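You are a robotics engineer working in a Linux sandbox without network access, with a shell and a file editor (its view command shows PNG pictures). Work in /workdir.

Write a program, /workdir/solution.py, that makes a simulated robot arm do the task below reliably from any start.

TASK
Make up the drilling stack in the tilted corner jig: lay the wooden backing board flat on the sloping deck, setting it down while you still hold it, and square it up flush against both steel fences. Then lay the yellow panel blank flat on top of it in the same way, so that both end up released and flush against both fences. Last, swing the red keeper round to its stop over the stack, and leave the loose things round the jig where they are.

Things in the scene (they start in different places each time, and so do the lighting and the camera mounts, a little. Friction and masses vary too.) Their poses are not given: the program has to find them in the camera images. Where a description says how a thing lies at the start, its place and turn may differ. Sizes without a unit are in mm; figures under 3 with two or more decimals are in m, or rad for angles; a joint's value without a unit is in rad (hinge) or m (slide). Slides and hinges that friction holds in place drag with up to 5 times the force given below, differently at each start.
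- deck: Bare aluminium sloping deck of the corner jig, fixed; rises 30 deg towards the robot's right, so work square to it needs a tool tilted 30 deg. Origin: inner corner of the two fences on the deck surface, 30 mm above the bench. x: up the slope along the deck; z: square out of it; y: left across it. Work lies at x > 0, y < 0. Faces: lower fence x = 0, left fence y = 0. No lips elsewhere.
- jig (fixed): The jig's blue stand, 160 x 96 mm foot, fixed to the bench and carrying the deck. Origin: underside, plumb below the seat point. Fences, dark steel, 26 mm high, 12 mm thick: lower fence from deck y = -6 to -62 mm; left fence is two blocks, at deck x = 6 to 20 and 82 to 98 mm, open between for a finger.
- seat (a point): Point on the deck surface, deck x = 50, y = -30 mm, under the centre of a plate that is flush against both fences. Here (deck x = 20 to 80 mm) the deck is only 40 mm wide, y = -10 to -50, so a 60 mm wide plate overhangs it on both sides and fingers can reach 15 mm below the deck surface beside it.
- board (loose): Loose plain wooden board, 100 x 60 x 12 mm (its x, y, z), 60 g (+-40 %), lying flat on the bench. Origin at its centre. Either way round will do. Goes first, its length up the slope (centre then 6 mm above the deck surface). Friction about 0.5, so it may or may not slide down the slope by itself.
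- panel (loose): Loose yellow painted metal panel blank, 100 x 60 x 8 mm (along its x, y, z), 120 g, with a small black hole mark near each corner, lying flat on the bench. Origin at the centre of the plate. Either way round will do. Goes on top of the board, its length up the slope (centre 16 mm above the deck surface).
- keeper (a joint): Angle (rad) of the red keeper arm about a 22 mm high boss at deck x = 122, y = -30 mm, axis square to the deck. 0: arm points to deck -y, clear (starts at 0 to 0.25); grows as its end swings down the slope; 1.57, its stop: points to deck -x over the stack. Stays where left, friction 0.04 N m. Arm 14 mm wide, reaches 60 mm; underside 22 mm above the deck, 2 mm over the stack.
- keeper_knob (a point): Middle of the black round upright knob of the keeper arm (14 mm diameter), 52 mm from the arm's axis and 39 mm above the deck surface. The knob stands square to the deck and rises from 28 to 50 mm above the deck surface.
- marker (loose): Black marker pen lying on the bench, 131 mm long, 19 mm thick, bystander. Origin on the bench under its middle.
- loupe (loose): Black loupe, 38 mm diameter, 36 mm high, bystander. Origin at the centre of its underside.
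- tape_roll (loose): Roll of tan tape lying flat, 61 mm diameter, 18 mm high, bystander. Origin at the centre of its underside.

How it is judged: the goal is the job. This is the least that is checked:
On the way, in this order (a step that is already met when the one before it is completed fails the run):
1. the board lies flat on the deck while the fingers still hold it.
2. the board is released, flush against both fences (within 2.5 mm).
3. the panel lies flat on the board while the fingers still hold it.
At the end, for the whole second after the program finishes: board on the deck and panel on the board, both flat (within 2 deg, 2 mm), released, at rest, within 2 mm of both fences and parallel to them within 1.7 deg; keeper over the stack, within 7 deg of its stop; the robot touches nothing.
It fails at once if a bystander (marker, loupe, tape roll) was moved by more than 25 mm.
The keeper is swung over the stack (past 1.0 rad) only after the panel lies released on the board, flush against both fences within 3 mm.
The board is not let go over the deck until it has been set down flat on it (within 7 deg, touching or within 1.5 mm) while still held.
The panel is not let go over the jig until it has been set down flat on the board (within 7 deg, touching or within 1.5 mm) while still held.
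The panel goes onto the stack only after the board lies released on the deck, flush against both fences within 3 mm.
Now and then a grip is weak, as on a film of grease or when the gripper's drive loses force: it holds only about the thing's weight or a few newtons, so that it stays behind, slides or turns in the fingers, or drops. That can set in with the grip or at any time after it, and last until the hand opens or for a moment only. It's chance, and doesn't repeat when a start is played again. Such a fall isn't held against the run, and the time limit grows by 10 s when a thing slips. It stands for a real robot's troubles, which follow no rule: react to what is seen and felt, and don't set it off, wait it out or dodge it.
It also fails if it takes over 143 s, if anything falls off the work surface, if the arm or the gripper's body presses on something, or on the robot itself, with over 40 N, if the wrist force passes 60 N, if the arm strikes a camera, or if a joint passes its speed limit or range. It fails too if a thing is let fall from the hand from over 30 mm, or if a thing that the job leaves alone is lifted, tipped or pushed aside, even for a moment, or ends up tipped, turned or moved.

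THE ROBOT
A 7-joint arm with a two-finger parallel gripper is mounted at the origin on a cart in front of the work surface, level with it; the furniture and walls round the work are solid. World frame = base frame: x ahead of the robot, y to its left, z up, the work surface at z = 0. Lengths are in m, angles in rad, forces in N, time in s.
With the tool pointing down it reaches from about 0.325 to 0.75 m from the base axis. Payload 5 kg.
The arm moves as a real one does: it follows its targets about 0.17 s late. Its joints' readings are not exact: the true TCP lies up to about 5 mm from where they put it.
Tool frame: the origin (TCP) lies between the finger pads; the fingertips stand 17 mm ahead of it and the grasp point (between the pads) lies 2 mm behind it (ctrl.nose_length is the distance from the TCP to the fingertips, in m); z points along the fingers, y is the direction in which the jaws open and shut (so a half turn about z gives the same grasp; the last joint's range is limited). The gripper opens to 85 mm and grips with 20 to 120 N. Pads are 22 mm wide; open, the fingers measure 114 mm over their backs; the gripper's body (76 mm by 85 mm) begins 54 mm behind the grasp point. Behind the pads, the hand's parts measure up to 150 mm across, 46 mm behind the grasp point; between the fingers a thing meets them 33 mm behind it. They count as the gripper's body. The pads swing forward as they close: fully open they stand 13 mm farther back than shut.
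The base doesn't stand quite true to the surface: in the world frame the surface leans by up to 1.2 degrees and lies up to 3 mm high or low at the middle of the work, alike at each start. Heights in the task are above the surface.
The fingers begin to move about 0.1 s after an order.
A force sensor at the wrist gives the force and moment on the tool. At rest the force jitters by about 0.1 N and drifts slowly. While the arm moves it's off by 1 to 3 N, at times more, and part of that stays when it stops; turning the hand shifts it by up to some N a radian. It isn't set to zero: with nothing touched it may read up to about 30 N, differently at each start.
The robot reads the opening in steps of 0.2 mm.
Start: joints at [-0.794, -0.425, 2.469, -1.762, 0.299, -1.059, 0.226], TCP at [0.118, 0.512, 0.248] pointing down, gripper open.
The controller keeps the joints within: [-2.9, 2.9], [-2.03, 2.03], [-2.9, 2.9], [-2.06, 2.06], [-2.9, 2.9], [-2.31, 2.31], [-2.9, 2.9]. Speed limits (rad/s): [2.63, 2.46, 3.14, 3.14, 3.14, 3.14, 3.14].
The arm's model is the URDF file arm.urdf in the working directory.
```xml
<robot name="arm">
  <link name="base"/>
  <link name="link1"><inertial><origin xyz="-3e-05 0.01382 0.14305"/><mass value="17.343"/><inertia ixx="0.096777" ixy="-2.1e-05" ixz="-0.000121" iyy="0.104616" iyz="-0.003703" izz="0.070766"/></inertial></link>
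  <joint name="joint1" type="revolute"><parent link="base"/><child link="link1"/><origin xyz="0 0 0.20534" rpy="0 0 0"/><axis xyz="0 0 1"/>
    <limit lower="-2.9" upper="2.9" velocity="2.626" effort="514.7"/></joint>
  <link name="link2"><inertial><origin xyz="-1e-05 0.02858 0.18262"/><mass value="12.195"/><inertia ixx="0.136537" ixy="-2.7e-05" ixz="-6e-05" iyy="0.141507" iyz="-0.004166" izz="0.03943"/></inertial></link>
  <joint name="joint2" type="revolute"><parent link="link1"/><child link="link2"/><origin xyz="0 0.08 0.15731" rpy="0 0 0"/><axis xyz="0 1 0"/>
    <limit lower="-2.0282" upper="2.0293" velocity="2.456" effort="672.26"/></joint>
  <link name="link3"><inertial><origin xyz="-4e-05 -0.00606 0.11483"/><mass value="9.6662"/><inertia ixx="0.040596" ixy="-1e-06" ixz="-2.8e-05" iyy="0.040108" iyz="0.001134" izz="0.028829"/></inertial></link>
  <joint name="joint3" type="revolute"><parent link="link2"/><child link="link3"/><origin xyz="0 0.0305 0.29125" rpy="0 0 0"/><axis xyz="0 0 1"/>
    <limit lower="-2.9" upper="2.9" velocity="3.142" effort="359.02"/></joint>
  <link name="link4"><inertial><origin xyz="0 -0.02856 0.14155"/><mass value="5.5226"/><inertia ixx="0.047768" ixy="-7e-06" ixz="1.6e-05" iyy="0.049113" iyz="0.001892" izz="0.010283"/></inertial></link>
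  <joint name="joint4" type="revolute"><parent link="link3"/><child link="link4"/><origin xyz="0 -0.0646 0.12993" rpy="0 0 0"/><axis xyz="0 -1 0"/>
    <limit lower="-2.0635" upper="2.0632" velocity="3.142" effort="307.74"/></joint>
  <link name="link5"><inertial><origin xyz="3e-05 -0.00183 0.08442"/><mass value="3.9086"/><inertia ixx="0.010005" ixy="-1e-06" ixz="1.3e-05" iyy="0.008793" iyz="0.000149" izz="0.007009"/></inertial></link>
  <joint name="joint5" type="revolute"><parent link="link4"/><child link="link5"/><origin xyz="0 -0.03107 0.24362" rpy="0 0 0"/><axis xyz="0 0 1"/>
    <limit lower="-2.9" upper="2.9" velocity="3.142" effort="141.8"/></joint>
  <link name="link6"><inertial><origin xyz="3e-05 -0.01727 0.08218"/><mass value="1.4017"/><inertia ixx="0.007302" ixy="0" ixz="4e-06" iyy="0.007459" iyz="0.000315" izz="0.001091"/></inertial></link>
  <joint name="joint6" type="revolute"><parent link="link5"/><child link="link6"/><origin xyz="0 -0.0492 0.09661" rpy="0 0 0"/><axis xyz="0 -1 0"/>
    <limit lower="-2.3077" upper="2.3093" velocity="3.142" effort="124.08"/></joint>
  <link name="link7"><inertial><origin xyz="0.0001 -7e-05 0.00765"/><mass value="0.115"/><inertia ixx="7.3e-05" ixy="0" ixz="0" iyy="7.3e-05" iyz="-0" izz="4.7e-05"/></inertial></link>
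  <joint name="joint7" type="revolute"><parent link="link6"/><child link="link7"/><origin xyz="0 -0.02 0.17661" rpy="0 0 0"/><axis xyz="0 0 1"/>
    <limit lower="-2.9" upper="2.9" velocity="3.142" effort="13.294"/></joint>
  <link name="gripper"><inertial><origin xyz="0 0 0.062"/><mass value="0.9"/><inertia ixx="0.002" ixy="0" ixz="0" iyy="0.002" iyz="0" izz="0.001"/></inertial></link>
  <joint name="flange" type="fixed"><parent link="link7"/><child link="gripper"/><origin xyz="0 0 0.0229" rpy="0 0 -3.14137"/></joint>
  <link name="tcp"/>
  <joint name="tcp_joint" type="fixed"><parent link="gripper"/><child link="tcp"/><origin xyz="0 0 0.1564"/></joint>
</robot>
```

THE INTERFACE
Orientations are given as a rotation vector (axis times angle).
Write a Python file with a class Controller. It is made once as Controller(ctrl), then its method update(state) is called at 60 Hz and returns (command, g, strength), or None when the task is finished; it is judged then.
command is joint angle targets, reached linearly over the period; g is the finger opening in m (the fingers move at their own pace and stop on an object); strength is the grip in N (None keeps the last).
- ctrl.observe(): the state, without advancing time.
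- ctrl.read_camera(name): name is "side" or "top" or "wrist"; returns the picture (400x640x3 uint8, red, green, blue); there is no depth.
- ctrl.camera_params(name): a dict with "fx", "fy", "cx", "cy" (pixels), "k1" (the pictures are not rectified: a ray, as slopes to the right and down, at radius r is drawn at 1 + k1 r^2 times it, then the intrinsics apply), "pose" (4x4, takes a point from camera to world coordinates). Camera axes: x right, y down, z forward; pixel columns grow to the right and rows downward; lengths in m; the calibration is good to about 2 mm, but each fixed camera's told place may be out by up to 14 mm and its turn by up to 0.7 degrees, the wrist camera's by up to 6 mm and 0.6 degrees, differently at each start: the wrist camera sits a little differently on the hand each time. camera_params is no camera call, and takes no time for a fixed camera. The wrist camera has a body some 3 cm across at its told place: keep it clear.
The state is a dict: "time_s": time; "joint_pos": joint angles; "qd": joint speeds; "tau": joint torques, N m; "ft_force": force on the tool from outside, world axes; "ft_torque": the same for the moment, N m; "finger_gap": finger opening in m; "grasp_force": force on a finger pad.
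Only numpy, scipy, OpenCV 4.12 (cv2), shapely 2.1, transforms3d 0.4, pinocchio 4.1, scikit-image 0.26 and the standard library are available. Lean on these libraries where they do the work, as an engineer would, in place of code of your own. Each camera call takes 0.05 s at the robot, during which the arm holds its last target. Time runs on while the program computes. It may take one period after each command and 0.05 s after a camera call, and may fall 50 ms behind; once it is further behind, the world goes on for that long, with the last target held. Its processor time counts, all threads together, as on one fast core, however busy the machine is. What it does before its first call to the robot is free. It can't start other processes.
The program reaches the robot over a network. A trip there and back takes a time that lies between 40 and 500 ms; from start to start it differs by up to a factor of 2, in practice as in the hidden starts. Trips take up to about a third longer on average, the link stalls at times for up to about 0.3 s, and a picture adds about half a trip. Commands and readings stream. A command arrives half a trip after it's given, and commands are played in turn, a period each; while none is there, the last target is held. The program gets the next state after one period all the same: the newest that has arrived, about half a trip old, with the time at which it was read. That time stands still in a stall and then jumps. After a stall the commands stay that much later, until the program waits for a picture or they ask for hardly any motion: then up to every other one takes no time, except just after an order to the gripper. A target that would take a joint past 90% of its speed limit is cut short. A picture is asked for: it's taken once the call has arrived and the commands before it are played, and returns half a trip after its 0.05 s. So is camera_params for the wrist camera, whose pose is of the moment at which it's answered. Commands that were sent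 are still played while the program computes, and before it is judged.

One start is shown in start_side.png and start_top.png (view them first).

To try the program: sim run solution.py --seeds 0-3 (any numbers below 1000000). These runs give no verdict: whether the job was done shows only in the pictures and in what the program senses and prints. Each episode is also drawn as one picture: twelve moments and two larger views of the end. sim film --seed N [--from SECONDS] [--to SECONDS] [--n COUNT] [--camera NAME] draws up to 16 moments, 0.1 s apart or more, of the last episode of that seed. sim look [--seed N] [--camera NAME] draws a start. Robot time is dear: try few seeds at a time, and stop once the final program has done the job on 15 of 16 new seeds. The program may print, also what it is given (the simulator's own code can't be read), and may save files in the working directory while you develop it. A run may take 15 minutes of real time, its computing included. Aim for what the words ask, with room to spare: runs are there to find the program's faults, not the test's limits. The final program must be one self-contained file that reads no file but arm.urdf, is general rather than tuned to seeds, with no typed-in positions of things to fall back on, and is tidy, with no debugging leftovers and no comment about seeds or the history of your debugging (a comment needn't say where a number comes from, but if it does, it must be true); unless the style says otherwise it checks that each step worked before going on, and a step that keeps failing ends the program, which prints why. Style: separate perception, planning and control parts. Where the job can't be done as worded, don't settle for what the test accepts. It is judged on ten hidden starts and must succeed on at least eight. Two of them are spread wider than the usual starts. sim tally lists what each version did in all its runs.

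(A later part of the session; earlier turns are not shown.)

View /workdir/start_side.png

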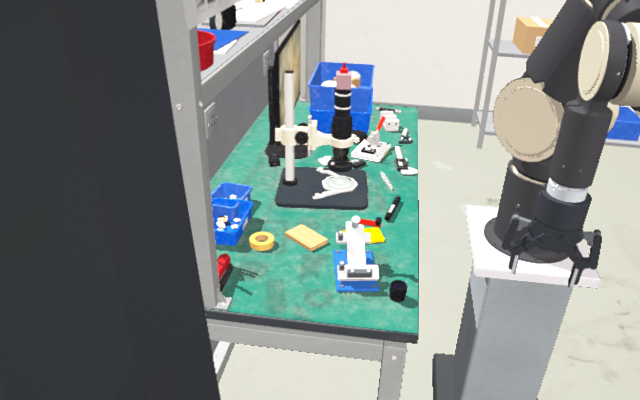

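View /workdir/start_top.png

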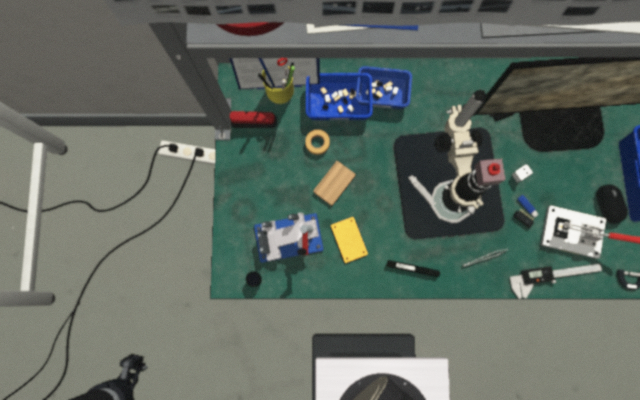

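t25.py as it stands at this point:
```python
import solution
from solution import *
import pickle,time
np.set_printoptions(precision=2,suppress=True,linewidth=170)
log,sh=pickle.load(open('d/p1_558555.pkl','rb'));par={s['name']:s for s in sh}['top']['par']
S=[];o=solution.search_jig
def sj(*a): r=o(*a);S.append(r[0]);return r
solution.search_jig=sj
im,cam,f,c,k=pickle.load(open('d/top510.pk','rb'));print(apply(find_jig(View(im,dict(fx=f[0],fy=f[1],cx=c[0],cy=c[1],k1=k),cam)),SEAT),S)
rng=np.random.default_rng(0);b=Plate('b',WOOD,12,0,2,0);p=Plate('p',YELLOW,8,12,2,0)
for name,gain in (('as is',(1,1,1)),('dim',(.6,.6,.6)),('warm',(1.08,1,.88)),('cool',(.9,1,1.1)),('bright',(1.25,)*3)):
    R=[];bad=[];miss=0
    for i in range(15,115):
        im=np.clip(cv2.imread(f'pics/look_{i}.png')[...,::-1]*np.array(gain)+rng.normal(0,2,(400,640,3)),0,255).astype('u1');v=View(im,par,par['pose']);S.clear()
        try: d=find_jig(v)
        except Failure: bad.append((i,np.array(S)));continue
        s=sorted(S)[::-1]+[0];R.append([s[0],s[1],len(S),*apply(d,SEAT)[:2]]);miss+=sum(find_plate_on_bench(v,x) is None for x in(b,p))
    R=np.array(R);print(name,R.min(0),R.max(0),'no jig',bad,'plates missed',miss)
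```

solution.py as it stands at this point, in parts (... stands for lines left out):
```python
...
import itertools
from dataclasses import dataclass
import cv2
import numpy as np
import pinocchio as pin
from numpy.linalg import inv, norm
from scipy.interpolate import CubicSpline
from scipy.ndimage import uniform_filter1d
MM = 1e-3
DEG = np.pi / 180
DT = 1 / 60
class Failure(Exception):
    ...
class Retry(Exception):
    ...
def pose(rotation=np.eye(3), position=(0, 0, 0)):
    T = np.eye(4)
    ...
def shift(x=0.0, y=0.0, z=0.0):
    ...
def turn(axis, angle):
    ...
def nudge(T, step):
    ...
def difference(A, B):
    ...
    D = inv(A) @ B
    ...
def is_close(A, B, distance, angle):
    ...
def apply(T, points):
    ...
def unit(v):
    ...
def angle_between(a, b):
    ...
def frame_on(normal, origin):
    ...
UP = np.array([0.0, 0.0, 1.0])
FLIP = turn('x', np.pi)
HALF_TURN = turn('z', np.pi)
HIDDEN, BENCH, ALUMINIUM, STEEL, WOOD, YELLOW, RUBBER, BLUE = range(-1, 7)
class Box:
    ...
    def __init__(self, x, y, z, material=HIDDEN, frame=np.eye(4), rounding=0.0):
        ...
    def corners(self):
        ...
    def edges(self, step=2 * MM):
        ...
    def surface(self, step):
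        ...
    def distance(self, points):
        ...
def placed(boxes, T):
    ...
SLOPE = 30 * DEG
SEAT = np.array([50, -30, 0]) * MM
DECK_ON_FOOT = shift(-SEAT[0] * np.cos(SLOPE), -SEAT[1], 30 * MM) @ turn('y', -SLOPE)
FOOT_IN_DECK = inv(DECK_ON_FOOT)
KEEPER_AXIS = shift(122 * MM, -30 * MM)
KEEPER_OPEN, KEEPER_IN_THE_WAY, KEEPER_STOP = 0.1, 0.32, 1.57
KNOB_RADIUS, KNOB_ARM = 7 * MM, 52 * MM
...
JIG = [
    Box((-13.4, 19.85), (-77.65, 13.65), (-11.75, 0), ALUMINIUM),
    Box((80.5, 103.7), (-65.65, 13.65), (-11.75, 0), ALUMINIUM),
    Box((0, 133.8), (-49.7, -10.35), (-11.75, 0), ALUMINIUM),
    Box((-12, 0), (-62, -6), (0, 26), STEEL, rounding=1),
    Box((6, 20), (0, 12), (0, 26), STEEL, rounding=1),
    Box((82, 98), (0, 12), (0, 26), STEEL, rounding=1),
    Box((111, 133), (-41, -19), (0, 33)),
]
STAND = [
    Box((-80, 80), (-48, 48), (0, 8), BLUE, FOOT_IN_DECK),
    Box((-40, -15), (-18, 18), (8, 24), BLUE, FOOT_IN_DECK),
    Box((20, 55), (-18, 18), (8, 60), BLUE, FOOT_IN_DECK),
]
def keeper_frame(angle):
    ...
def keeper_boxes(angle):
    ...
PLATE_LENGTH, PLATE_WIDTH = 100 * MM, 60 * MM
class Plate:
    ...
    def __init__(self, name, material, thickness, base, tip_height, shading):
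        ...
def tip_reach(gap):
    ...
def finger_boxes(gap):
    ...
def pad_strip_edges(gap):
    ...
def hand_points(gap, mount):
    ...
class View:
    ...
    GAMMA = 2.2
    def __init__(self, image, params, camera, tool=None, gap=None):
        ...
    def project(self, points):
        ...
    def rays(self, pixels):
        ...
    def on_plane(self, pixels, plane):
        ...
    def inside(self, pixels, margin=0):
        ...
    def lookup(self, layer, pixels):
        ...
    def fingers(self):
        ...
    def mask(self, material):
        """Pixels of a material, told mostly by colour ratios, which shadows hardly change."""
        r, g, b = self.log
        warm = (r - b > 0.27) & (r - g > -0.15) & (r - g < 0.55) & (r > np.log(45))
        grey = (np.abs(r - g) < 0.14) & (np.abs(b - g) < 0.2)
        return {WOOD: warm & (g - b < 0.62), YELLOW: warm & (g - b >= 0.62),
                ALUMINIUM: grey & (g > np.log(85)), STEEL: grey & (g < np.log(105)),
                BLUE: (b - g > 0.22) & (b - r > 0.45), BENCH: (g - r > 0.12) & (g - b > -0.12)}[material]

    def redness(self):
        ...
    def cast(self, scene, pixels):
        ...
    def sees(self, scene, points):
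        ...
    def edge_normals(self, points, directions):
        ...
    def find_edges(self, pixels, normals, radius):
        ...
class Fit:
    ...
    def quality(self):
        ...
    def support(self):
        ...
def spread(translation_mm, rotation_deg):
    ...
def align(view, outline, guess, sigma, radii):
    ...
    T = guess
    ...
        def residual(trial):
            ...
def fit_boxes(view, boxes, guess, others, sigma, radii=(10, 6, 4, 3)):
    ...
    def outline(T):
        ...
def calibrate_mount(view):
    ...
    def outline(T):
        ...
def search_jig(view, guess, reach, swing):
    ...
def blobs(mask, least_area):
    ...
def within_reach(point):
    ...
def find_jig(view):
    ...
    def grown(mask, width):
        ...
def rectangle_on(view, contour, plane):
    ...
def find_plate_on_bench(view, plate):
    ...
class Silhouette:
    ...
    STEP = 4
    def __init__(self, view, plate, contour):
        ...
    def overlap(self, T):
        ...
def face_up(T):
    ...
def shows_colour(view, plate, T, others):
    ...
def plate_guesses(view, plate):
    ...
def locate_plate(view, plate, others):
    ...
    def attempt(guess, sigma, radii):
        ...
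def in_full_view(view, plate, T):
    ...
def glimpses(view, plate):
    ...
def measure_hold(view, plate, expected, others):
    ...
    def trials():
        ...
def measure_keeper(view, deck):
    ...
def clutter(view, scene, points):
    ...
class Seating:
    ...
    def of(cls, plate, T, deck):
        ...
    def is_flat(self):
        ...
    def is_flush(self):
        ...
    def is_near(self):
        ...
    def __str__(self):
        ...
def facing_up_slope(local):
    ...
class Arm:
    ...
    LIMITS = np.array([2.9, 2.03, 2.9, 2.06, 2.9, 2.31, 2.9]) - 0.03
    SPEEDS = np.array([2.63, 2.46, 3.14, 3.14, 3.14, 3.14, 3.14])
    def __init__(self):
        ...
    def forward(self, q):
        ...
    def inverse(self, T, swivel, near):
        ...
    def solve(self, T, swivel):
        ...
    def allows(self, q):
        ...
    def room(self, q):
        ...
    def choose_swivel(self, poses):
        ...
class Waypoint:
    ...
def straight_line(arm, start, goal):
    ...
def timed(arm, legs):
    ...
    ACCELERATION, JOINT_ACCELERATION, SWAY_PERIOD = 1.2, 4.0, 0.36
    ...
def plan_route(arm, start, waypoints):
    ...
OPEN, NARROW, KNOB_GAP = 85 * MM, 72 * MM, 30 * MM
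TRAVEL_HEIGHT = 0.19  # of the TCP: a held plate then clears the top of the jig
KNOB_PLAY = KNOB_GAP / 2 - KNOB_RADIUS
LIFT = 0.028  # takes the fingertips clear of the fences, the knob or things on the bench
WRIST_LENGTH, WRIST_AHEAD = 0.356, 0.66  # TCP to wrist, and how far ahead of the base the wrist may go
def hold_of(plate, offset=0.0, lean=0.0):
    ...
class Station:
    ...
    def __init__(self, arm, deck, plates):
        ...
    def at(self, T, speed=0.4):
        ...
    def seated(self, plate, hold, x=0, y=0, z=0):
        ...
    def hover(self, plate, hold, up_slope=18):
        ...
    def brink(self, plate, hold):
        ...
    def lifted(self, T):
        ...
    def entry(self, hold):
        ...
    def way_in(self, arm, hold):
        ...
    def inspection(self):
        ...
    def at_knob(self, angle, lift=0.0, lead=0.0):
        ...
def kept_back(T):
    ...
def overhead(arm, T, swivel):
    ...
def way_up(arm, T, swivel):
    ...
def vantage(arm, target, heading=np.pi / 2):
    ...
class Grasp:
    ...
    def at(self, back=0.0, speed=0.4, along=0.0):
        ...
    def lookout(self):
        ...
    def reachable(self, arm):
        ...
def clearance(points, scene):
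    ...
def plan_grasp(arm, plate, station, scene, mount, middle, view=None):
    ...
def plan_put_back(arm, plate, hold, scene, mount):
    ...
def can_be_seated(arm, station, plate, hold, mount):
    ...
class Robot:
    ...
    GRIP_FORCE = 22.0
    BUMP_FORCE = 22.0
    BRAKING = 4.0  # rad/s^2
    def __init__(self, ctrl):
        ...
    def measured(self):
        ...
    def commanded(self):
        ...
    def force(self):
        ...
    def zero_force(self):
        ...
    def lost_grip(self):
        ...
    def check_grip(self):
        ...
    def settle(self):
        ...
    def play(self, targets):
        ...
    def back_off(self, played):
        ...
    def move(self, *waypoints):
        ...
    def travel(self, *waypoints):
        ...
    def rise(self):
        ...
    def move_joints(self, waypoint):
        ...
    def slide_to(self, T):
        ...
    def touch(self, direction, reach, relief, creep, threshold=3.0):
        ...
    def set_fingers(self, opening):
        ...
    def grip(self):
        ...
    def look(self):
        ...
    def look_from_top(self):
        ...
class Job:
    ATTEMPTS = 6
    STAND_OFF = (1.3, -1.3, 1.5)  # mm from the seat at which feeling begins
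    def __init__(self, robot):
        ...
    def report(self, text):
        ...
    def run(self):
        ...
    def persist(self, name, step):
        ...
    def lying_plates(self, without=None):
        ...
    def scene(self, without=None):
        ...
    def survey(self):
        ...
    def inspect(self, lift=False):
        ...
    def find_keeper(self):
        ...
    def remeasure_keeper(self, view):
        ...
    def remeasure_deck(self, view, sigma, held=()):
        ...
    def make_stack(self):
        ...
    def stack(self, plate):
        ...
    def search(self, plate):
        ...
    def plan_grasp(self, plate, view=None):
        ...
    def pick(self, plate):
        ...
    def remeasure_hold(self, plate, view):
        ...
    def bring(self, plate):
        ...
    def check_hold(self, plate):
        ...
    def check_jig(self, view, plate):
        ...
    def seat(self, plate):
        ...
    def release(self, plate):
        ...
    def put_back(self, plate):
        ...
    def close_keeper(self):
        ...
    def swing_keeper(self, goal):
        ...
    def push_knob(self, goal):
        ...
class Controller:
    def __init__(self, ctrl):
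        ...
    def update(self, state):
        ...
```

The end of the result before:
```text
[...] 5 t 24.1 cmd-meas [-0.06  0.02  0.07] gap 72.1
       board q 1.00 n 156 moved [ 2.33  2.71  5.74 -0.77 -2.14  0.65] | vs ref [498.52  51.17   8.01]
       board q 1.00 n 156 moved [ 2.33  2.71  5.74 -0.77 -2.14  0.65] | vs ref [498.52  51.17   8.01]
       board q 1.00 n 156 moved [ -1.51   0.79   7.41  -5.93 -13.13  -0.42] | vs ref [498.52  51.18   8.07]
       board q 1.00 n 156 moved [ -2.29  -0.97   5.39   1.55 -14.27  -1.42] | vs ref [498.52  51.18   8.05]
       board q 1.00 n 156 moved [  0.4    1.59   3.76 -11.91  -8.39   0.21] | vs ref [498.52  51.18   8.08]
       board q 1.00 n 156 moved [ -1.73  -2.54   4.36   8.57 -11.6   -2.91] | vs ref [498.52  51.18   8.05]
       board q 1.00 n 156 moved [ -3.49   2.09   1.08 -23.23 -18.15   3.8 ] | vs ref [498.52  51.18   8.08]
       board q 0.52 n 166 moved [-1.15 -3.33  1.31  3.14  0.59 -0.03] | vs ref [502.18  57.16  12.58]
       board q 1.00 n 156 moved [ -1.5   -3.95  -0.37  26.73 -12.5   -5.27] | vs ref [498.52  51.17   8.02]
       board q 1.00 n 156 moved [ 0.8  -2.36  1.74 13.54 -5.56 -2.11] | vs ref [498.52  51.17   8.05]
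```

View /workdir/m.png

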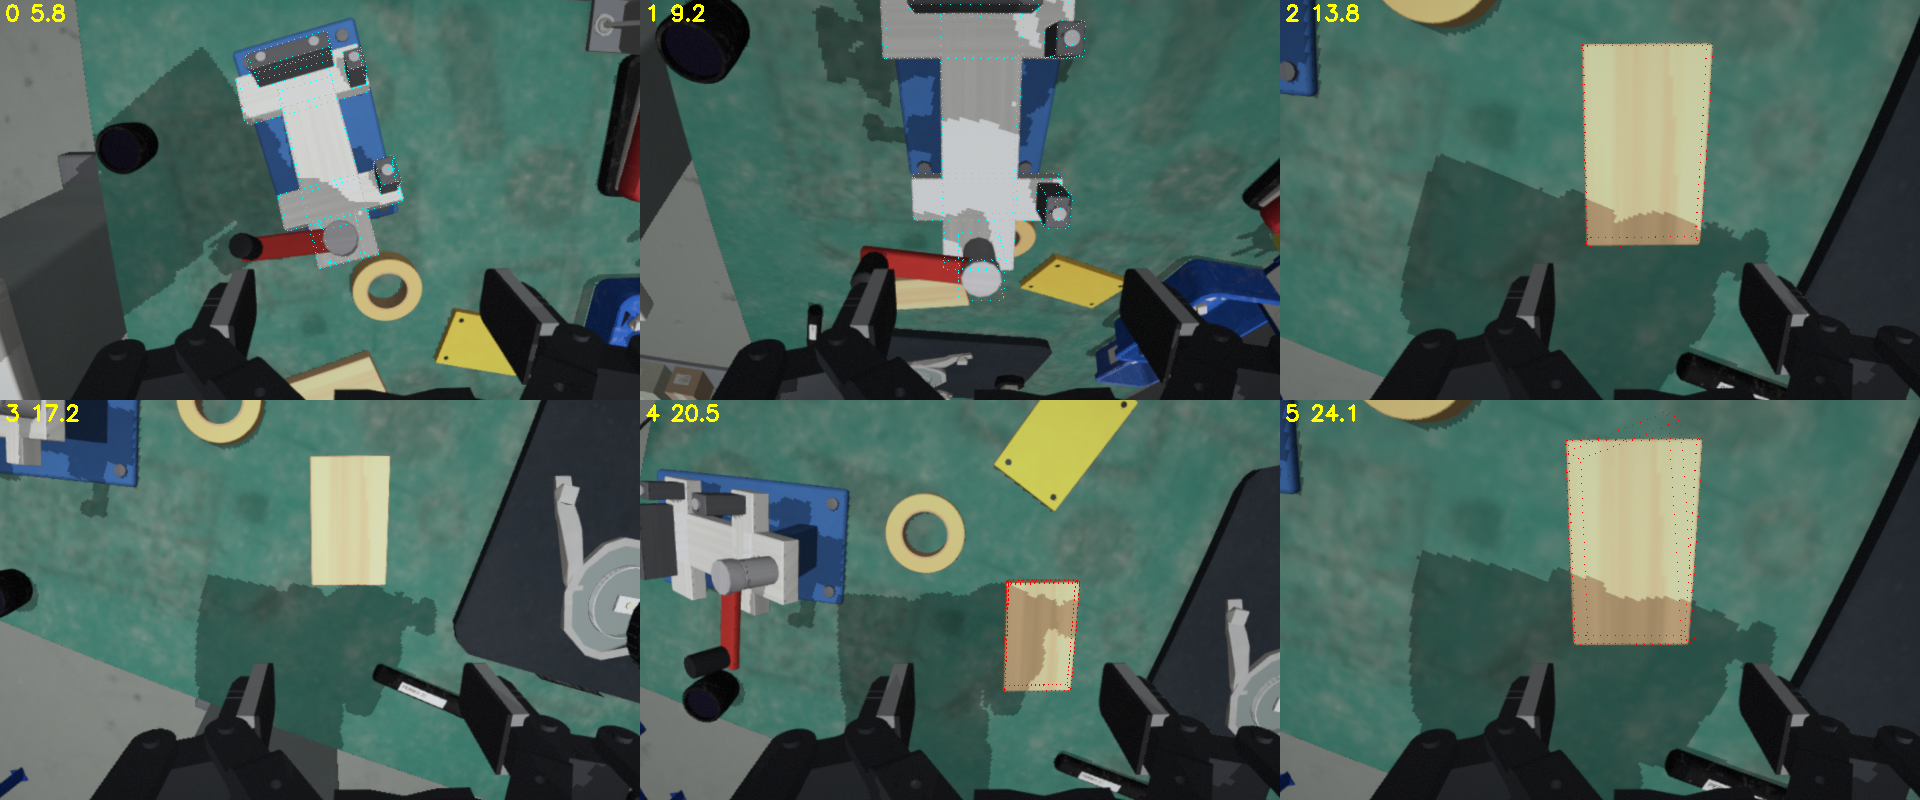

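```bash
cd /workdir; cat > t33.py <<'EOF'
from solution import *
import pickle,glob
import matplotlib
EOF
cat > t33.py <<'EOF'
from solution import *
import pickle,glob
np.set_printoptions(precision=2,suppress=True,linewidth=190)
D={WOOD:[],YELLOW:[],ALUMINIUM:[]};g=np.array([(x,y,1) for x in np.linspace(-1,1,14) for y in np.linspace(-1,1,9)])
for f in sorted(glob.glob('d/r*.pkl')):
    L,V=pickle.load(open(f,'rb'))
    for k,v in enumerate(V):
        w=View(v['im'],v['par'],v['cam'],v['tool'],v['gap']);F=v.get('fits',[]);P=[x for x in F if x[0]==1 and x[4]>.9];S=[]
        if P and v['gap']>.065: x=P[0];S.append((x[1],apply(x[3],g*(.042,.022,.006 if x[1]==WOOD else .004))))
        if k<2: S.append((ALUMINIUM,apply(F[-1][3]@shift(.058,-.03),g*(.035,.013,0))))
        for m,p in S:
            p=p[w.sees(w.fingers(),p)];px=w.project(p);r,gg,b=(w.lookup(l,px) for l in w.log);D[m]+=[(a,c,d,int(f[3:-4])) for a,c,d in zip(r,gg,b)]
im=np.full((700,1800,3),255,'u1')
for m,c in((WOOD,(0,0,255)),(YELLOW,(0,170,170)),(ALUMINIUM,(200,0,0))):
    A=np.array(D[m]);r,gg,b=A[:,:3].T;print(m,len(A),'\n',np.percentile(np.c_[r-gg,gg-b,r-b,np.exp(gg)],[.2,2,50,98,99.8],axis=0))
    for x,y in zip(r-gg,gg-b): cv2.circle(im,(int(300+x*1000),int(600-y*500)),1,c)
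    for x,y in zip(np.exp(gg),gg-b): cv2.circle(im,(int(900+x*3.3),int(600-y*500)),1,c)
for y in np.arange(0,1.1,.1): cv2.line(im,(0,int(600-y*500)),(1800,int(600-y*500)),(200,200,200));cv2.putText(im,'%.1f'%y,(0,int(600-y*500)),0,.5,0)
for x in np.arange(-.2,.5,.1): cv2.putText(im,'%.1f'%x,(int(290+x*1000),690),0,.5,0)
for x in range(50,260,50): cv2.putText(im,'%d'%x,(int(890+x*3.3),690),0,.5,0)
cv2.imwrite('m.png',im)
EOF
python t33.py; grep -n "mask(" solution.py
```

View /workdir/m.png

```text
3 10311 
 [[ -0.01   0.21   0.21  74.  ]
 [  0.04   0.23   0.29  92.  ]
 [  0.16   0.27   0.43 152.  ]
 [  0.21   0.32   0.52 203.  ]
 [  0.23   0.33   0.54 218.  ]]
4 9546 
 [[ -0.03  -0.08  -0.08  27.  ]
 [ -0.01   0.05   0.07  49.  ]
 [  0.17   0.82   0.99 157.  ]
 [  0.23   0.92   1.12 211.  ]
 [  0.25   0.97   1.17 219.  ]]
1 8064 
 [[ -0.04  -0.04  -0.06 105.  ]
 [ -0.03  -0.03  -0.05 110.  ]
 [ -0.    -0.    -0.   176.  ]
 [  0.02   0.04   0.03 225.  ]
 [  0.02   0.04   0.04 246.  ]]
265:    def mask(self, material):
421:    layers = {m: cv2.GaussianBlur(view.mask(m).astype(np.float32), (0, 0), 1.5)
455:    for contour in blobs(grown((view.redness() > 0.45) & grown(view.mask(BLUE), 31), 5), 30):
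479:    for contour in blobs(view.mask(plate.material), 200):
511:    return len(points) > 8 and view.lookup(view.mask(plate.material), view.project(points)).mean() > 0.7
519:    for contour in blobs(view.mask(plate.material), 1200):
558:    contours = blobs(view.mask(plate.material), 1200)
565:    contours = blobs(view.mask(plate.material), 1000)
```

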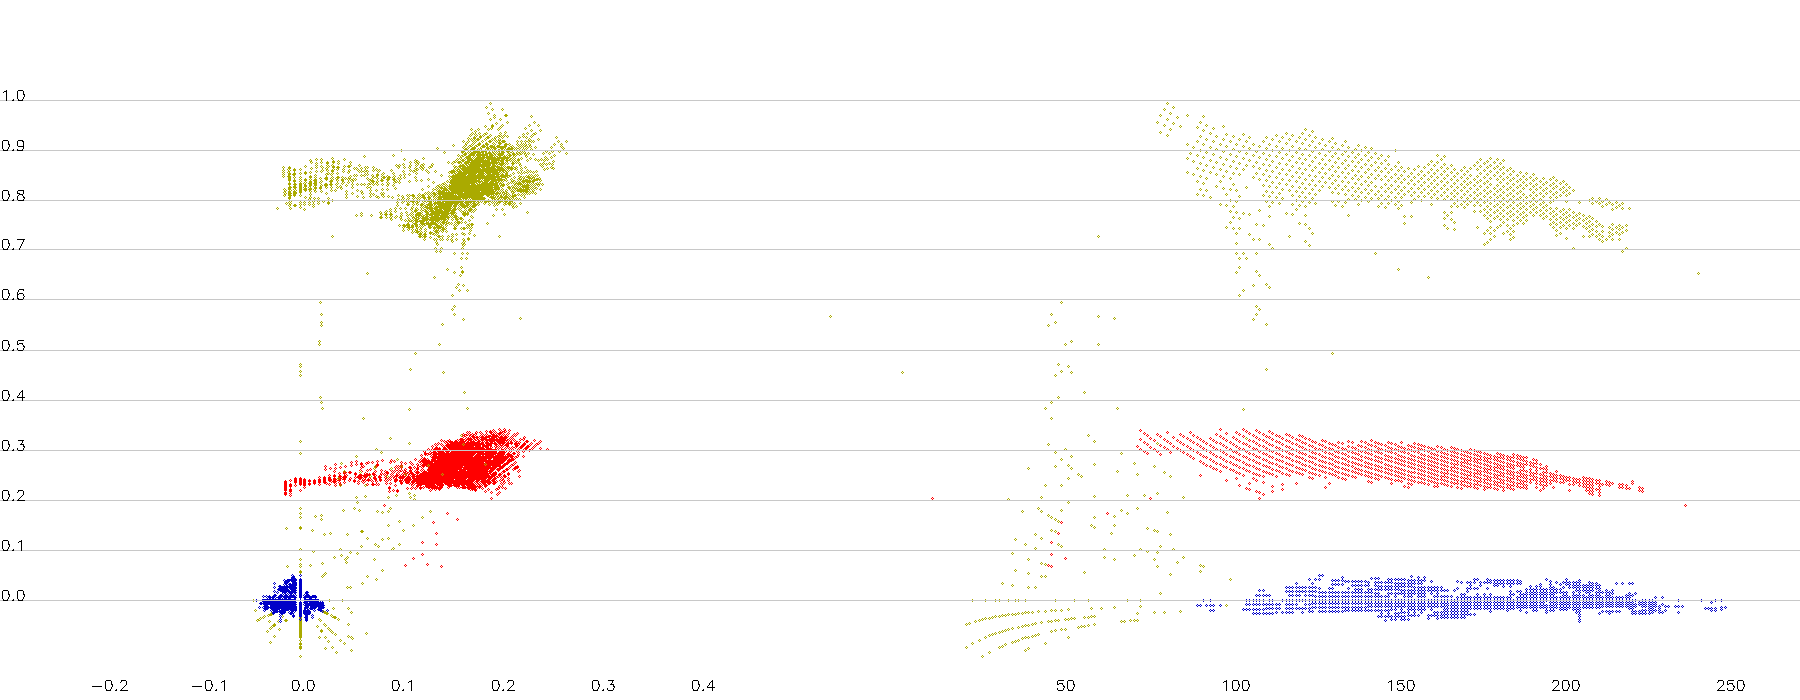

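```bash
cd /workdir; python - <<'EOF'
s=open('solution.py').read()
def rep(a,b):
    global s
    assert s.count(a)==1,(s.count(a),a)
    s=s.replace(a,b)
rep('''which shadows hardly change."""''','''which shadows hardly change but glare washes out."""''')
rep("        warm = (r - b > 0.27) & (r - g > -0.15)","        warmth = np.clip(0.25 - 0.6 * (g - np.log(155)), 0.1, 0.25)\n        warm = (r - b > warmth) & (r - g > -0.15)")
s=s.replace("g - b < 0.62","g - b < 0.55").replace("g - b >= 0.62","g - b >= 0.55")
rep('''    contours = blobs(view.mask(plate.material), 1000)
    if not contours:
        return None
    silhouette = Silhouette(view, plate, contours[0])
''','''    patches = [Silhouette(view, plate, contour) for contour in blobs(view.mask(plate.material), 1000)]
    if not patches:
        return None
    silhouette = max(patches, key=lambda patch: patch.overlap(view.tool @ expected))
''')
open('solution.py','w').write(s)
EOF
cat > t34.py <<'EOF'
from solution import *
import pickle,glob,collections
from multiprocessing import Pool
def smudge(im,c,a):
    yy,xx=np.mgrid[:400,:640];w=(a*np.exp(-((xx-c[0])**2+(yy-c[1])**2)/(2*90**2)))[...,None]
    lin=(im/255.)**2.2;return (255*(lin*(1-w)+w*cv2.GaussianBlur(lin,(0,0),25))**(1/2.2)).astype('u1')
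M={'as is':lambda i:i,'glare':lambda i:np.minimum(i*1.15,np.percentile(i,99.9,axis=(0,1)).max().clip(205,255)).astype('u1'),'dim':lambda i:(i*.65).astype('u1'),
   'warm':lambda i:np.clip(i*np.array([1.05,1,.95]),0,255).astype('u1'),'cool':lambda i:np.clip(i*np.array([.95,1,1.05]),0,255).astype('u1'),'smudge':lambda i:smudge(i,(330,180),.35)}
def one(f):
    L,V=pickle.load(open(f,'rb'));out=[];deck=None;lastb=None
    for k,v in enumerate(V):
        F=v.get('fits',[]);J=[x for x in F if x[0]>1]
        if J: deck=J[0][3]
        P=[x for x in F if x[0]==1 and x[4]>.85]
        for name,fn in M.items():
            w=View(fn(v['im']),v['par'],v['cam'],v['tool'],v['gap'])
            if k==0: out.append((name,'mount',calibrate_mount(w) is not None,f,k))
            if not P: continue
            _,m,g,p,q,c=P[0];pl=Plate('',m,12 if m==3 else 8,0,0,.16 if m==3 else .08);sc=placed(JIG+STAND+keeper_boxes(.1),deck)
            if m==4 and p[2,3]>.05: sc+=[(Plate('',3,12,0,0,.16).box,deck@shift(.05,-.03,.006))]
            if v['gap']>.065: pl.pose=g;r=locate_plate(w,pl,sc);kind='locate'
            else: r=measure_hold(w,pl,inv(v['tool'])@g,sc);r=None if r is None else v['tool']@r;kind='hold'
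            out.append((name,kind,r is not None and norm(r[:3,3]-p[:3,3])<.003,f,k))
    return out
if __name__=='__main__':
    R=sum(Pool(4).map(one,sorted(glob.glob('d/r*.pkl'))),[])
    for name in M:
        for kind in('mount','locate','hold'):
            r=[x for x in R if x[:2]==(name,kind)];print(name,kind,sum(x[2] for x in r),'/',len(r),[(x[3][3:-4],x[4]) for x in r if not x[2]][:7])
EOF
export OMP_NUM_THREADS=1; python t34.py; python t25.py | cut -c1-90; python t25.py | grep -o "plates missed.*"
```

```text
as is mount 31 / 32 [('2592', 0)]
as is locate 155 / 158 [('2506', 9), ('2513', 7), ('2513', 8)]
as is hold 140 / 140 []
glare mount 31 / 32 [('2592', 0)]
glare locate 155 / 158 [('2506', 9), ('2513', 7), ('2513', 8)]
glare hold 140 / 140 []
dim mount 31 / 32 [('2592', 0)]
dim locate 153 / 158 [('2506', 9), ('2513', 7), ('2513', 8), ('2546', 2), ('2546', 5)]
dim hold 140 / 140 []
warm mount 31 / 32 [('2592', 0)]
warm locate 155 / 158 [('2506', 9), ('2513', 7), ('2513', 8)]
warm hold 140 / 140 []
cool mount 31 / 32 [('2592', 0)]
cool locate 156 / 158 [('2506', 9), ('2513', 8)]
cool hold 140 / 140 []
smudge mount 31 / 32 [('2592', 0)]
smudge locate 155 / 158 [('2506', 9), ('2513', 7), ('2513', 8)]
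smudge hold 140 / 140 []
[0.53 0.32 0.05] [np.float32(0.80602753), np.float32(0.5117177)]
as is [0.71 0.   1.   0.39 0.19] [0.81 0.53 2.   0.63 0.36] no jig [] plates missed 0
dim [0.66 0.   1.   0.39 0.18] [0.8  0.53 2.   0.63 0.36] no jig [] plates missed 0
warm [0.67 0.   1.   0.39 0.19] [0.79 0.51 2.   0.63 0.36] no jig [(42, array([0.55, 0.36]
cool [0.62 0.   1.   0.39 0.19] [0.76 0.53 3.   0.63 0.36] no jig [(23, array([0.59, 0.37,
bright [0.66 0.   1.   0.39 0.19] [0.76 0.52 2.   0.63 0.36] no jig [] plates missed 0
plates missed 0
plates missed 0
plates missed 0
plates missed 0
plates missed 0
```

```bash
cd /workdir; python - <<'EOF'
import pickle,numpy as np
np.set_printoptions(precision=0,suppress=True)
for f,k in (('2506',9),('2513',7),('2513',8)):
    v=pickle.load(open(f'd/r{f}.pkl','rb'))[1][k];print(f,k,[(x[1],'%.2f'%x[4],x[3][:3,3]*1e3) for x in v['fits'] if x[4]>.8])
EOF
awk 'length>120{print FNR}' solution.py; md5sum solution.py; sim run solution.py --seeds 403 | grep -v "set down\|printed\|drawn"; sim run solution.py --seeds 600-603 | grep -v "set down\|printed\|drawn"; sim tally | tail -1
```

```text
2506 9 [(4, '0.87', array([381., 145., -25.])), (4, '0.99', array([384., 153., -10.]))]
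2513 7 [(4, '0.91', array([495., 307.,  66.])), (4, '1.00', array([496., 309.,  70.])), (4, '1.00', array([496., 310.,  71.])), (4, '1.00', array([496., 309.,  70.])), (4, '0.96', array([495., 307.,  66.])), (4, '0.84', array([494., 306.,  59.])), (4, '0.81', array([495., 307.,  68.])), (4, '1.00', array([496., 309.,  70.]))]
2513 8 [(4, '0.86', array([495., 308.,  66.])), (4, '0.86', array([495., 308.,  66.])), (4, '1.00', array([496., 310.,  72.])), (4, '1.00', array([496., 310.,  72.])), (4, '1.00', array([496., 310.,  72.])), (4, '1.00', array([496., 310.,  72.])), (4, '1.00', array([496., 310.,  72.])), (4, '1.00', array([496., 310.,  72.])), (4, '1.00', array([496., 310.,  72.])), (4, '1.00', array([496., 310.,  72.]))]
07d5e177757d3bda53ccf6839b34be64  solution.py
seed 403: ran (78.29 s, 1.49 s of it while the program computed)
  peaks (forces smoothed over 0.04 s; joint_speed as a share of its limit): {'wrist_N': 23.61, 'joint_speed': 0.7}
      37.1 s  board released: gaps 0.3 and 0.1 mm, height -0.5 mm, tilt 0.4 deg, skew 0.1 deg
      65.0 s  panel released: gaps 0.3 and -0.0 mm, height -0.4 mm, tilt 0.3 deg, skew 0.0 deg
      76.8 s  keeper at 90 deg
      76.8 s  done
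1 run
seed 600: ran (94.66 s, 2.16 s of it while the program computed)
  peaks (forces smoothed over 0.04 s; joint_speed as a share of its limit): {'wrist_N': 22.82, 'joint_speed': 0.7}
      36.9 s  board released: gaps 0.0 and 0.0 mm, height 0.0 mm, tilt 0.9 deg, skew -0.1 deg
      46.6 s  making the stack: the plate slipped out of the fingers
      81.2 s  panel released: gaps 0.2 and -0.1 mm, height -0.0 mm, tilt 0.5 deg, skew 0.0 deg
      93.1 s  keeper at 90 deg
      93.1 s  done
seed 601: ran (83.0 s, 1.89 s of it while the program computed)
  peaks (forces smoothed over 0.04 s; joint_speed as a share of its limit): {'wrist_N': 21.35, 'joint_speed': 0.7}
      33.1 s  board released: gaps 0.4 and 0.0 mm, height -0.8 mm, tilt 0.3 deg, skew -0.1 deg
      42.2 s  making the stack: the plate slipped out of the fingers
      70.9 s  panel released: gaps 0.2 and -0.0 mm, height -0.6 mm, tilt 0.3 deg, skew -0.1 deg
      81.5 s  keeper at 90 deg
      81.5 s  done
seed 602: ran (68.06 s, 1.47 s of it while the program computed)
  peaks (forces smoothed over 0.04 s; joint_speed as a share of its limit): {'wrist_N': 17.62, 'joint_speed': 0.7}
      32.2 s  board released: gaps 0.2 and 0.2 mm, height -0.4 mm, tilt 0.2 deg, skew 0.0 deg
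      56.1 s  panel released: gaps 0.1 and 0.2 mm, height -0.1 mm, tilt 0.2 deg, skew 0.1 deg
      66.6 s  keeper at 90 deg
      66.6 s  done
seed 603: ran (73.68 s, 1.48 s of it while the program computed)
  peaks (forces smoothed over 0.04 s; joint_speed as a share of its limit): {'wrist_N': 26.96, 'joint_speed': 0.7}
      35.1 s  board released: gaps 0.2 and 0.2 mm, height -0.2 mm, tilt 0.6 deg, skew 0.0 deg
      61.0 s  panel released: gaps 0.1 and 0.2 mm, height -0.2 mm, tilt 0.5 deg, skew 0.0 deg
      72.2 s  keeper at 90 deg
      72.2 s  done
4 run
version 30, solution.py as it stands: 5 runs, on seeds 403,600-603; peak wrist force 27 N, highest fall 31 mm, largest shift of a thing to be left alone 0 mm
```

```bash
cd /workdir; sim run solution.py --seeds 604-607 | grep -v "set down\|printed\|drawn"; sim tally | tail -1
```

```text
seed 604: ran (70.73 s, 1.44 s of it while the program computed)
  peaks (forces smoothed over 0.04 s; joint_speed as a share of its limit): {'wrist_N': 18.73, 'joint_speed': 0.7}
      33.8 s  board released: gaps 0.2 and 0.2 mm, height -0.5 mm, tilt 0.4 deg, skew 0.0 deg
      58.3 s  panel released: gaps 0.2 and 0.1 mm, height -0.5 mm, tilt 0.1 deg, skew 0.1 deg
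      69.3 s  keeper at 90 deg
      69.3 s  done
seed 605: ran (91.38 s, 1.67 s of it while the program computed)
  peaks (forces smoothed over 0.04 s; joint_speed as a share of its limit): {'wrist_N': 21.08, 'joint_speed': 0.7}
      17.9 s  making the stack: the plate slipped out of the fingers
      52.1 s  board released: gaps 0.5 and 0.2 mm, height -0.7 mm, tilt 0.8 deg, skew 0.1 deg
      78.7 s  panel released: gaps 0.3 and 0.2 mm, height -0.4 mm, tilt 0.2 deg, skew 0.0 deg
      89.9 s  keeper at 90 deg
      89.9 s  done
seed 606: ran (72.39 s, 1.63 s of it while the program computed)
  peaks (forces smoothed over 0.04 s; joint_speed as a share of its limit): {'wrist_N': 23.26, 'joint_speed': 0.7}
      33.2 s  board released: gaps 0.2 and 0.2 mm, height -0.3 mm, tilt 0.5 deg, skew 0.0 deg
      59.9 s  panel released: gaps 0.1 and 0.1 mm, height -0.1 mm, tilt 0.5 deg, skew -0.0 deg
      70.9 s  keeper at 90 deg
      70.9 s  done
seed 607: ran (69.63 s, 1.5 s of it while the program computed)
  peaks (forces smoothed over 0.04 s; joint_speed as a share of its limit): {'wrist_N': 20.06, 'joint_speed': 0.7}
      32.8 s  board released: gaps 0.1 and 0.2 mm, height -0.3 mm, tilt 0.4 deg, skew -0.0 deg
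      57.2 s  panel released: gaps 0.3 and 0.1 mm, height -0.5 mm, tilt 0.1 deg, skew 0.0 deg
      68.2 s  keeper at 90 deg
      68.2 s  done
4 run
version 30, solution.py as it stands: 9 runs, on seeds 403,600-607; peak wrist force 27 N, highest fall 31 mm, largest shift of a thing to be left alone 0 mm
```

```bash
cd /workdir; sim run solution.py --seeds 608-611 | grep -v "set down\|printed\|drawn"; sim tally | tail -1
```

```text
seed 608: ran (80.08 s, 1.71 s of it while the program computed)
  peaks (forces smoothed over 0.04 s; joint_speed as a share of its limit): {'wrist_N': 25.85, 'joint_speed': 0.7}
      37.2 s  board released: gaps 0.0 and 0.2 mm, height -0.5 mm, tilt 1.3 deg, skew -0.2 deg
      67.1 s  panel released: gaps 0.0 and 0.1 mm, height 0.0 mm, tilt 0.2 deg, skew -0.0 deg
      78.5 s  keeper at 90 deg
      78.5 s  done
seed 609: ran (68.14 s, 1.48 s of it while the program computed)
  peaks (forces smoothed over 0.04 s; joint_speed as a share of its limit): {'wrist_N': 24.7, 'joint_speed': 0.7}
      31.3 s  board released: gaps 0.3 and 0.0 mm, height -0.5 mm, tilt 0.8 deg, skew 0.1 deg
      55.7 s  panel released: gaps 0.3 and -0.0 mm, height -0.3 mm, tilt 0.4 deg, skew 0.1 deg
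      66.7 s  keeper at 90 deg
      66.7 s  done
seed 610: ran (70.28 s, 1.68 s of it while the program computed)
  peaks (forces smoothed over 0.04 s; joint_speed as a share of its limit): {'wrist_N': 20.45, 'joint_speed': 0.7}
      32.9 s  board released: gaps 0.2 and 0.1 mm, height -0.1 mm, tilt 1.2 deg, skew 0.1 deg
      57.2 s  panel released: gaps 0.3 and 0.2 mm, height -0.1 mm, tilt 0.6 deg, skew 0.1 deg
      68.8 s  keeper at 90 deg
      68.8 s  done
seed 611: ran (68.62 s, 1.52 s of it while the program computed)
  peaks (forces smoothed over 0.04 s; joint_speed as a share of its limit): {'wrist_N': 23.97, 'joint_speed': 0.7}
      32.0 s  board released: gaps 0.3 and 0.2 mm, height -0.2 mm, tilt 0.7 deg, skew 0.1 deg
      56.5 s  panel released: gaps 0.4 and 0.2 mm, height -0.4 mm, tilt 0.4 deg, skew 0.1 deg
      67.2 s  keeper at 90 deg
      67.2 s  done
4 run
version 30, solution.py as it stands: 13 runs, on seeds 403,600-611; peak wrist force 27 N, highest fall 31 mm, largest shift of a thing to be left alone 0 mm
```

```bash
cd /workdir; sim run solution.py --seeds 612-615 | grep -v "set down\|printed\|drawn"; sim tally; md5sum solution.py
python - <<'EOF'
import glob,cv2,numpy as np,os
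ims=[]
for s in range(600,616):
    p=max(glob.glob(f'pics/film_*_{s}.png'),key=os.path.getmtime);im=cv2.imread(p)[675:,:600];im=cv2.resize(im,(480,360));cv2.putText(im,str(s),(380,340),0,.9,(255,255,255),2);ims.append(im)
cv2.imwrite('m.png',np.vstack([np.hstack(ims[i:i+4]) for i in range(0,16,4)]))
EOF
```

View /workdir/m.png

```text
seed 612: ran (71.78 s, 1.46 s of it while the program computed)
  peaks (forces smoothed over 0.04 s; joint_speed as a share of its limit): {'wrist_N': 23.16, 'joint_speed': 0.7}
      35.2 s  board released: gaps 0.3 and 0.0 mm, height -0.5 mm, tilt 0.5 deg, skew 0.0 deg
      59.2 s  panel released: gaps 0.3 and -0.2 mm, height -0.4 mm, tilt 0.7 deg, skew -0.0 deg
      70.3 s  keeper at 91 deg
      70.3 s  done
seed 613: ran (104.72 s, 2.02 s of it while the program computed)
  peaks (forces smoothed over 0.04 s; joint_speed as a share of its limit): {'wrist_N': 26.65, 'joint_speed': 0.7}
      37.6 s  board released: gaps 0.2 and 0.2 mm, height -0.7 mm, tilt 0.4 deg, skew 0.1 deg
      47.2 s  making the stack: the plate slipped out of the fingers
      58.0 s  making the stack: the plate slipped out of the fingers
      91.3 s  panel released: gaps 0.4 and -0.0 mm, height -0.8 mm, tilt 0.3 deg, skew 0.0 deg
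     103.2 s  keeper at 91 deg
     103.2 s  done
seed 614: ran (71.68 s, 1.48 s of it while the program computed)
  peaks (forces smoothed over 0.04 s; joint_speed as a share of its limit): {'wrist_N': 28.67, 'joint_speed': 0.7}
      34.1 s  board released: gaps 0.3 and 0.1 mm, height -0.4 mm, tilt 0.7 deg, skew 0.1 deg
      59.3 s  panel released: gaps 0.2 and 0.0 mm, height -0.2 mm, tilt 0.2 deg, skew 0.1 deg
      70.2 s  keeper at 90 deg
      70.2 s  done
seed 615: ran (80.32 s, 1.59 s of it while the program computed)
  peaks (forces smoothed over 0.04 s; joint_speed as a share of its limit): {'wrist_N': 25.33, 'joint_speed': 0.7}
      36.4 s  board released: gaps 0.2 and 0.2 mm, height -0.4 mm, tilt 0.2 deg, skew -0.0 deg
      67.3 s  panel released: gaps 0.2 and 0.1 mm, height -0.3 mm, tilt 0.1 deg, skew -0.0 deg
      78.8 s  keeper at 90 deg
      78.8 s  done
4 run
versions 1-18: 30 runs
version 19, devi.py: 1 runs, on seeds 21; peak wrist force 25 N, highest fall 52 mm, largest shift of a thing to be left alone 0 mm
version 20, dev.py: 3 runs, on seeds 510,539,545; peak wrist force 61 N, highest fall 0 mm, largest shift of a thing to be left alone 0 mm
version 21, devi.py: 1 runs, on seeds 519; peak wrist force 28 N, highest fall 0 mm, largest shift of a thing to be left alone 0 mm
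version 22, devp.py: 1 runs, on seeds 510; peak wrist force 0 N, highest fall 0 mm, largest shift of a thing to be left alone 0 mm
version 23, dev.py: 1 runs, on seeds 510; peak wrist force 25 N, highest fall 0 mm, largest shift of a thing to be left alone 0 mm
version 24, solution.py: 8 runs, on seeds 200-207; peak wrist force 29 N, highest fall 3 mm, largest shift of a thing to be left alone 2 mm
version 25, dev.py: 1 runs, on seeds 204; peak wrist force 24 N, highest fall 8 mm, largest shift of a thing to be left alone 0 mm
version 26, solution.py: 4 runs, on seeds 300-303; peak wrist force 61 N, highest fall 0 mm, largest shift of a thing to be left alone 0 mm
version 27, dev.py: 1 runs, on seeds 301; peak wrist force 27 N, highest fall 0 mm, largest shift of a thing to be left alone 0 mm
version 28, solution.py: 4 runs, on seeds 400-403; peak wrist force 25 N, highest fall 0 mm, largest shift of a thing to be left alone 0 mm
version 29, dev.py: 1 runs, on seeds 403; peak wrist force 2 N, highest fall 0 mm, largest shift of a thing to be left alone 0 mm
version 30, solution.py as it stands: 17 runs, on seeds 403,600-615; peak wrist force 29 N, highest fall 31 mm, largest shift of a thing to be left alone 0 mm
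07d5e177757d3bda53ccf6839b34be64  solution.py
```

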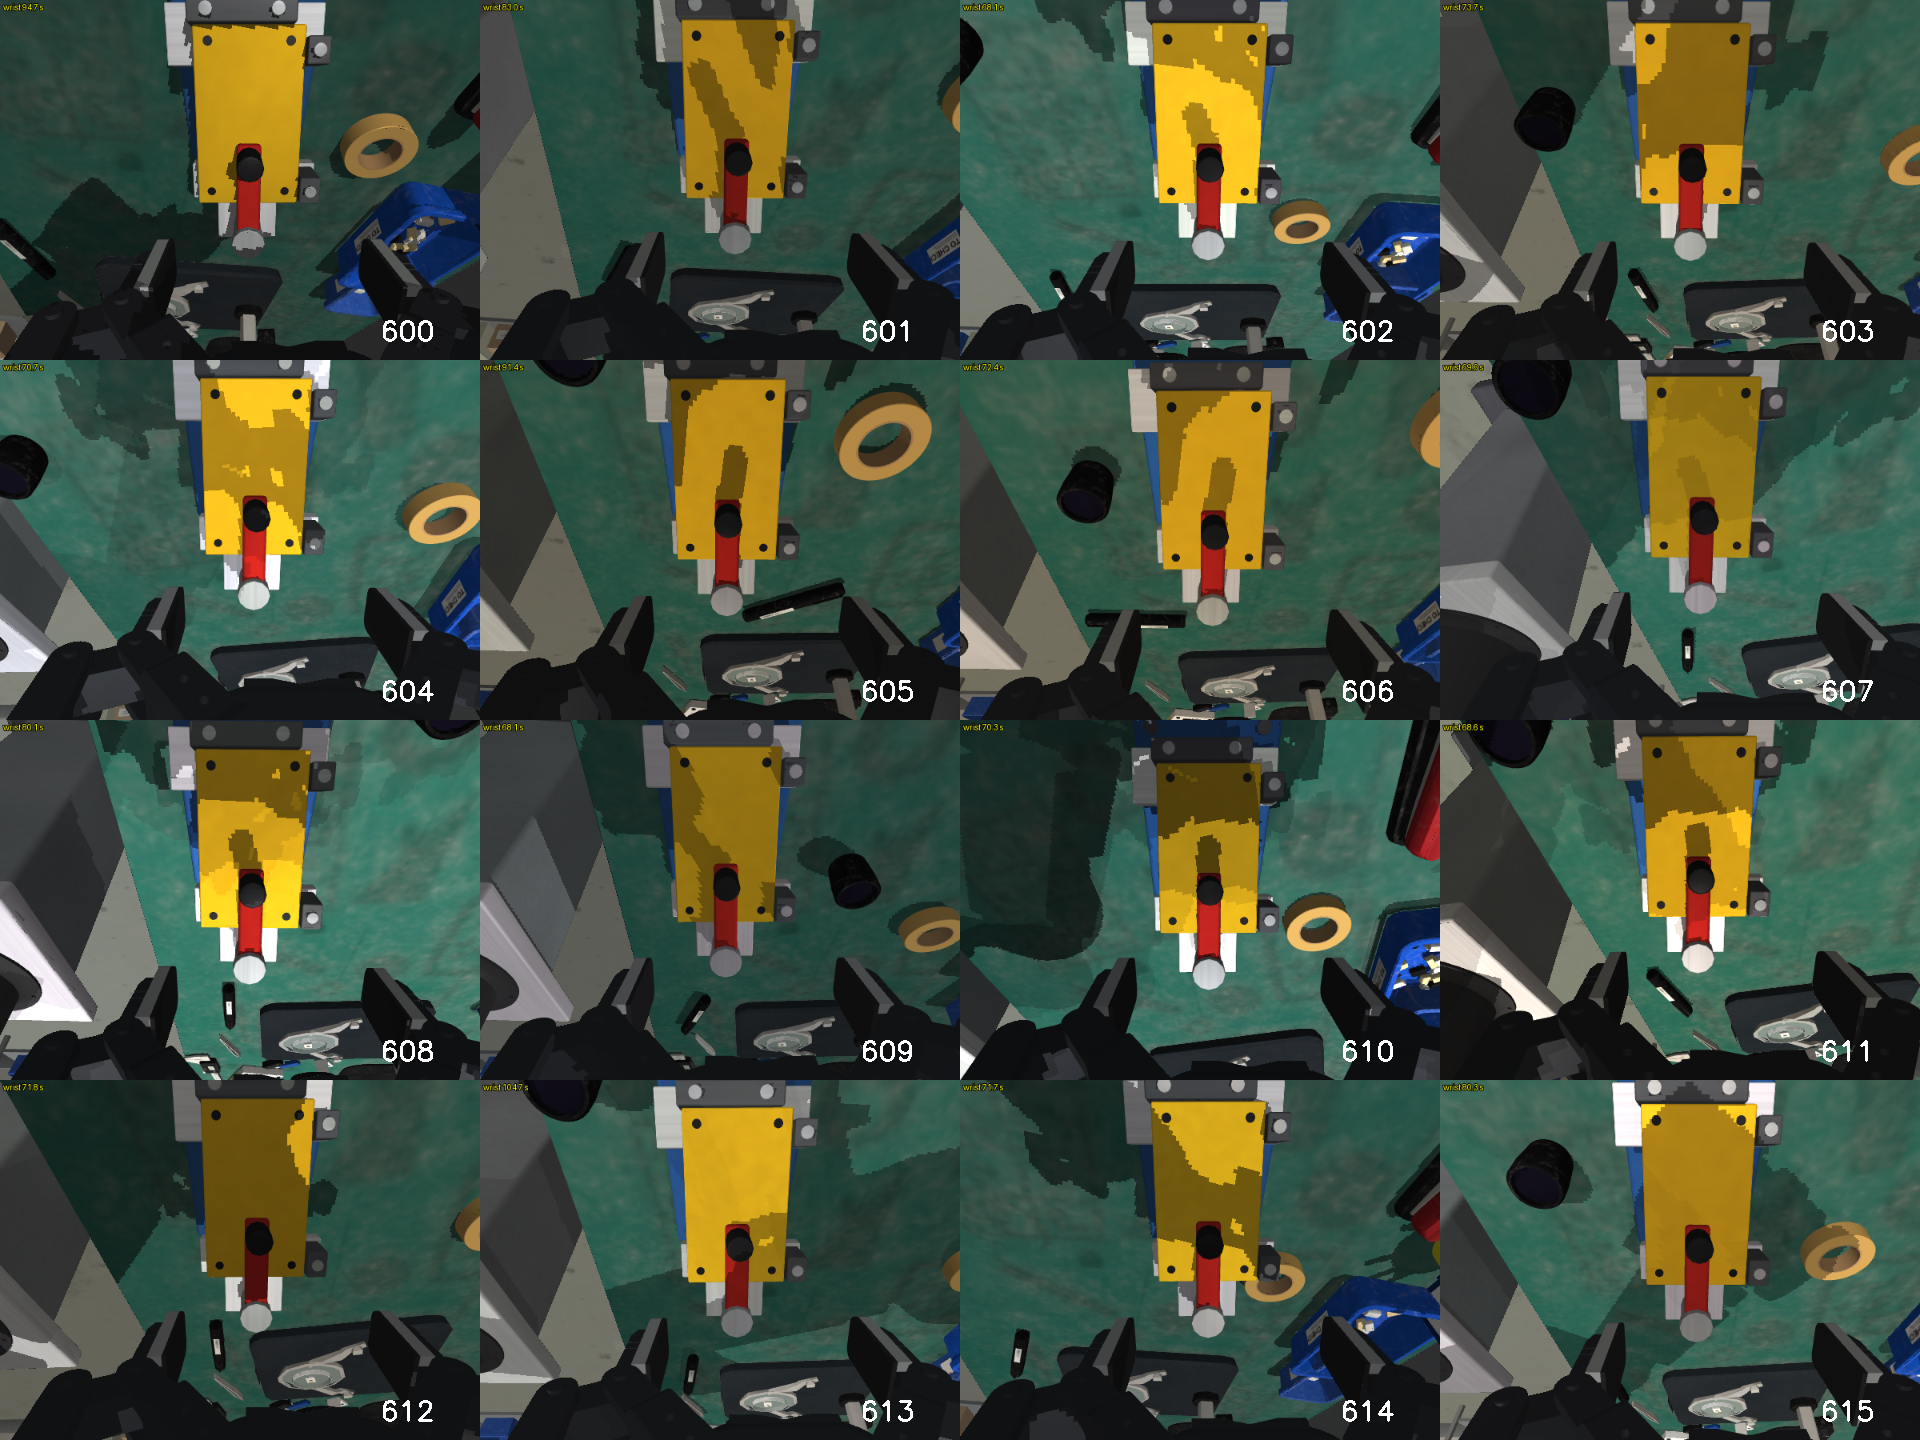

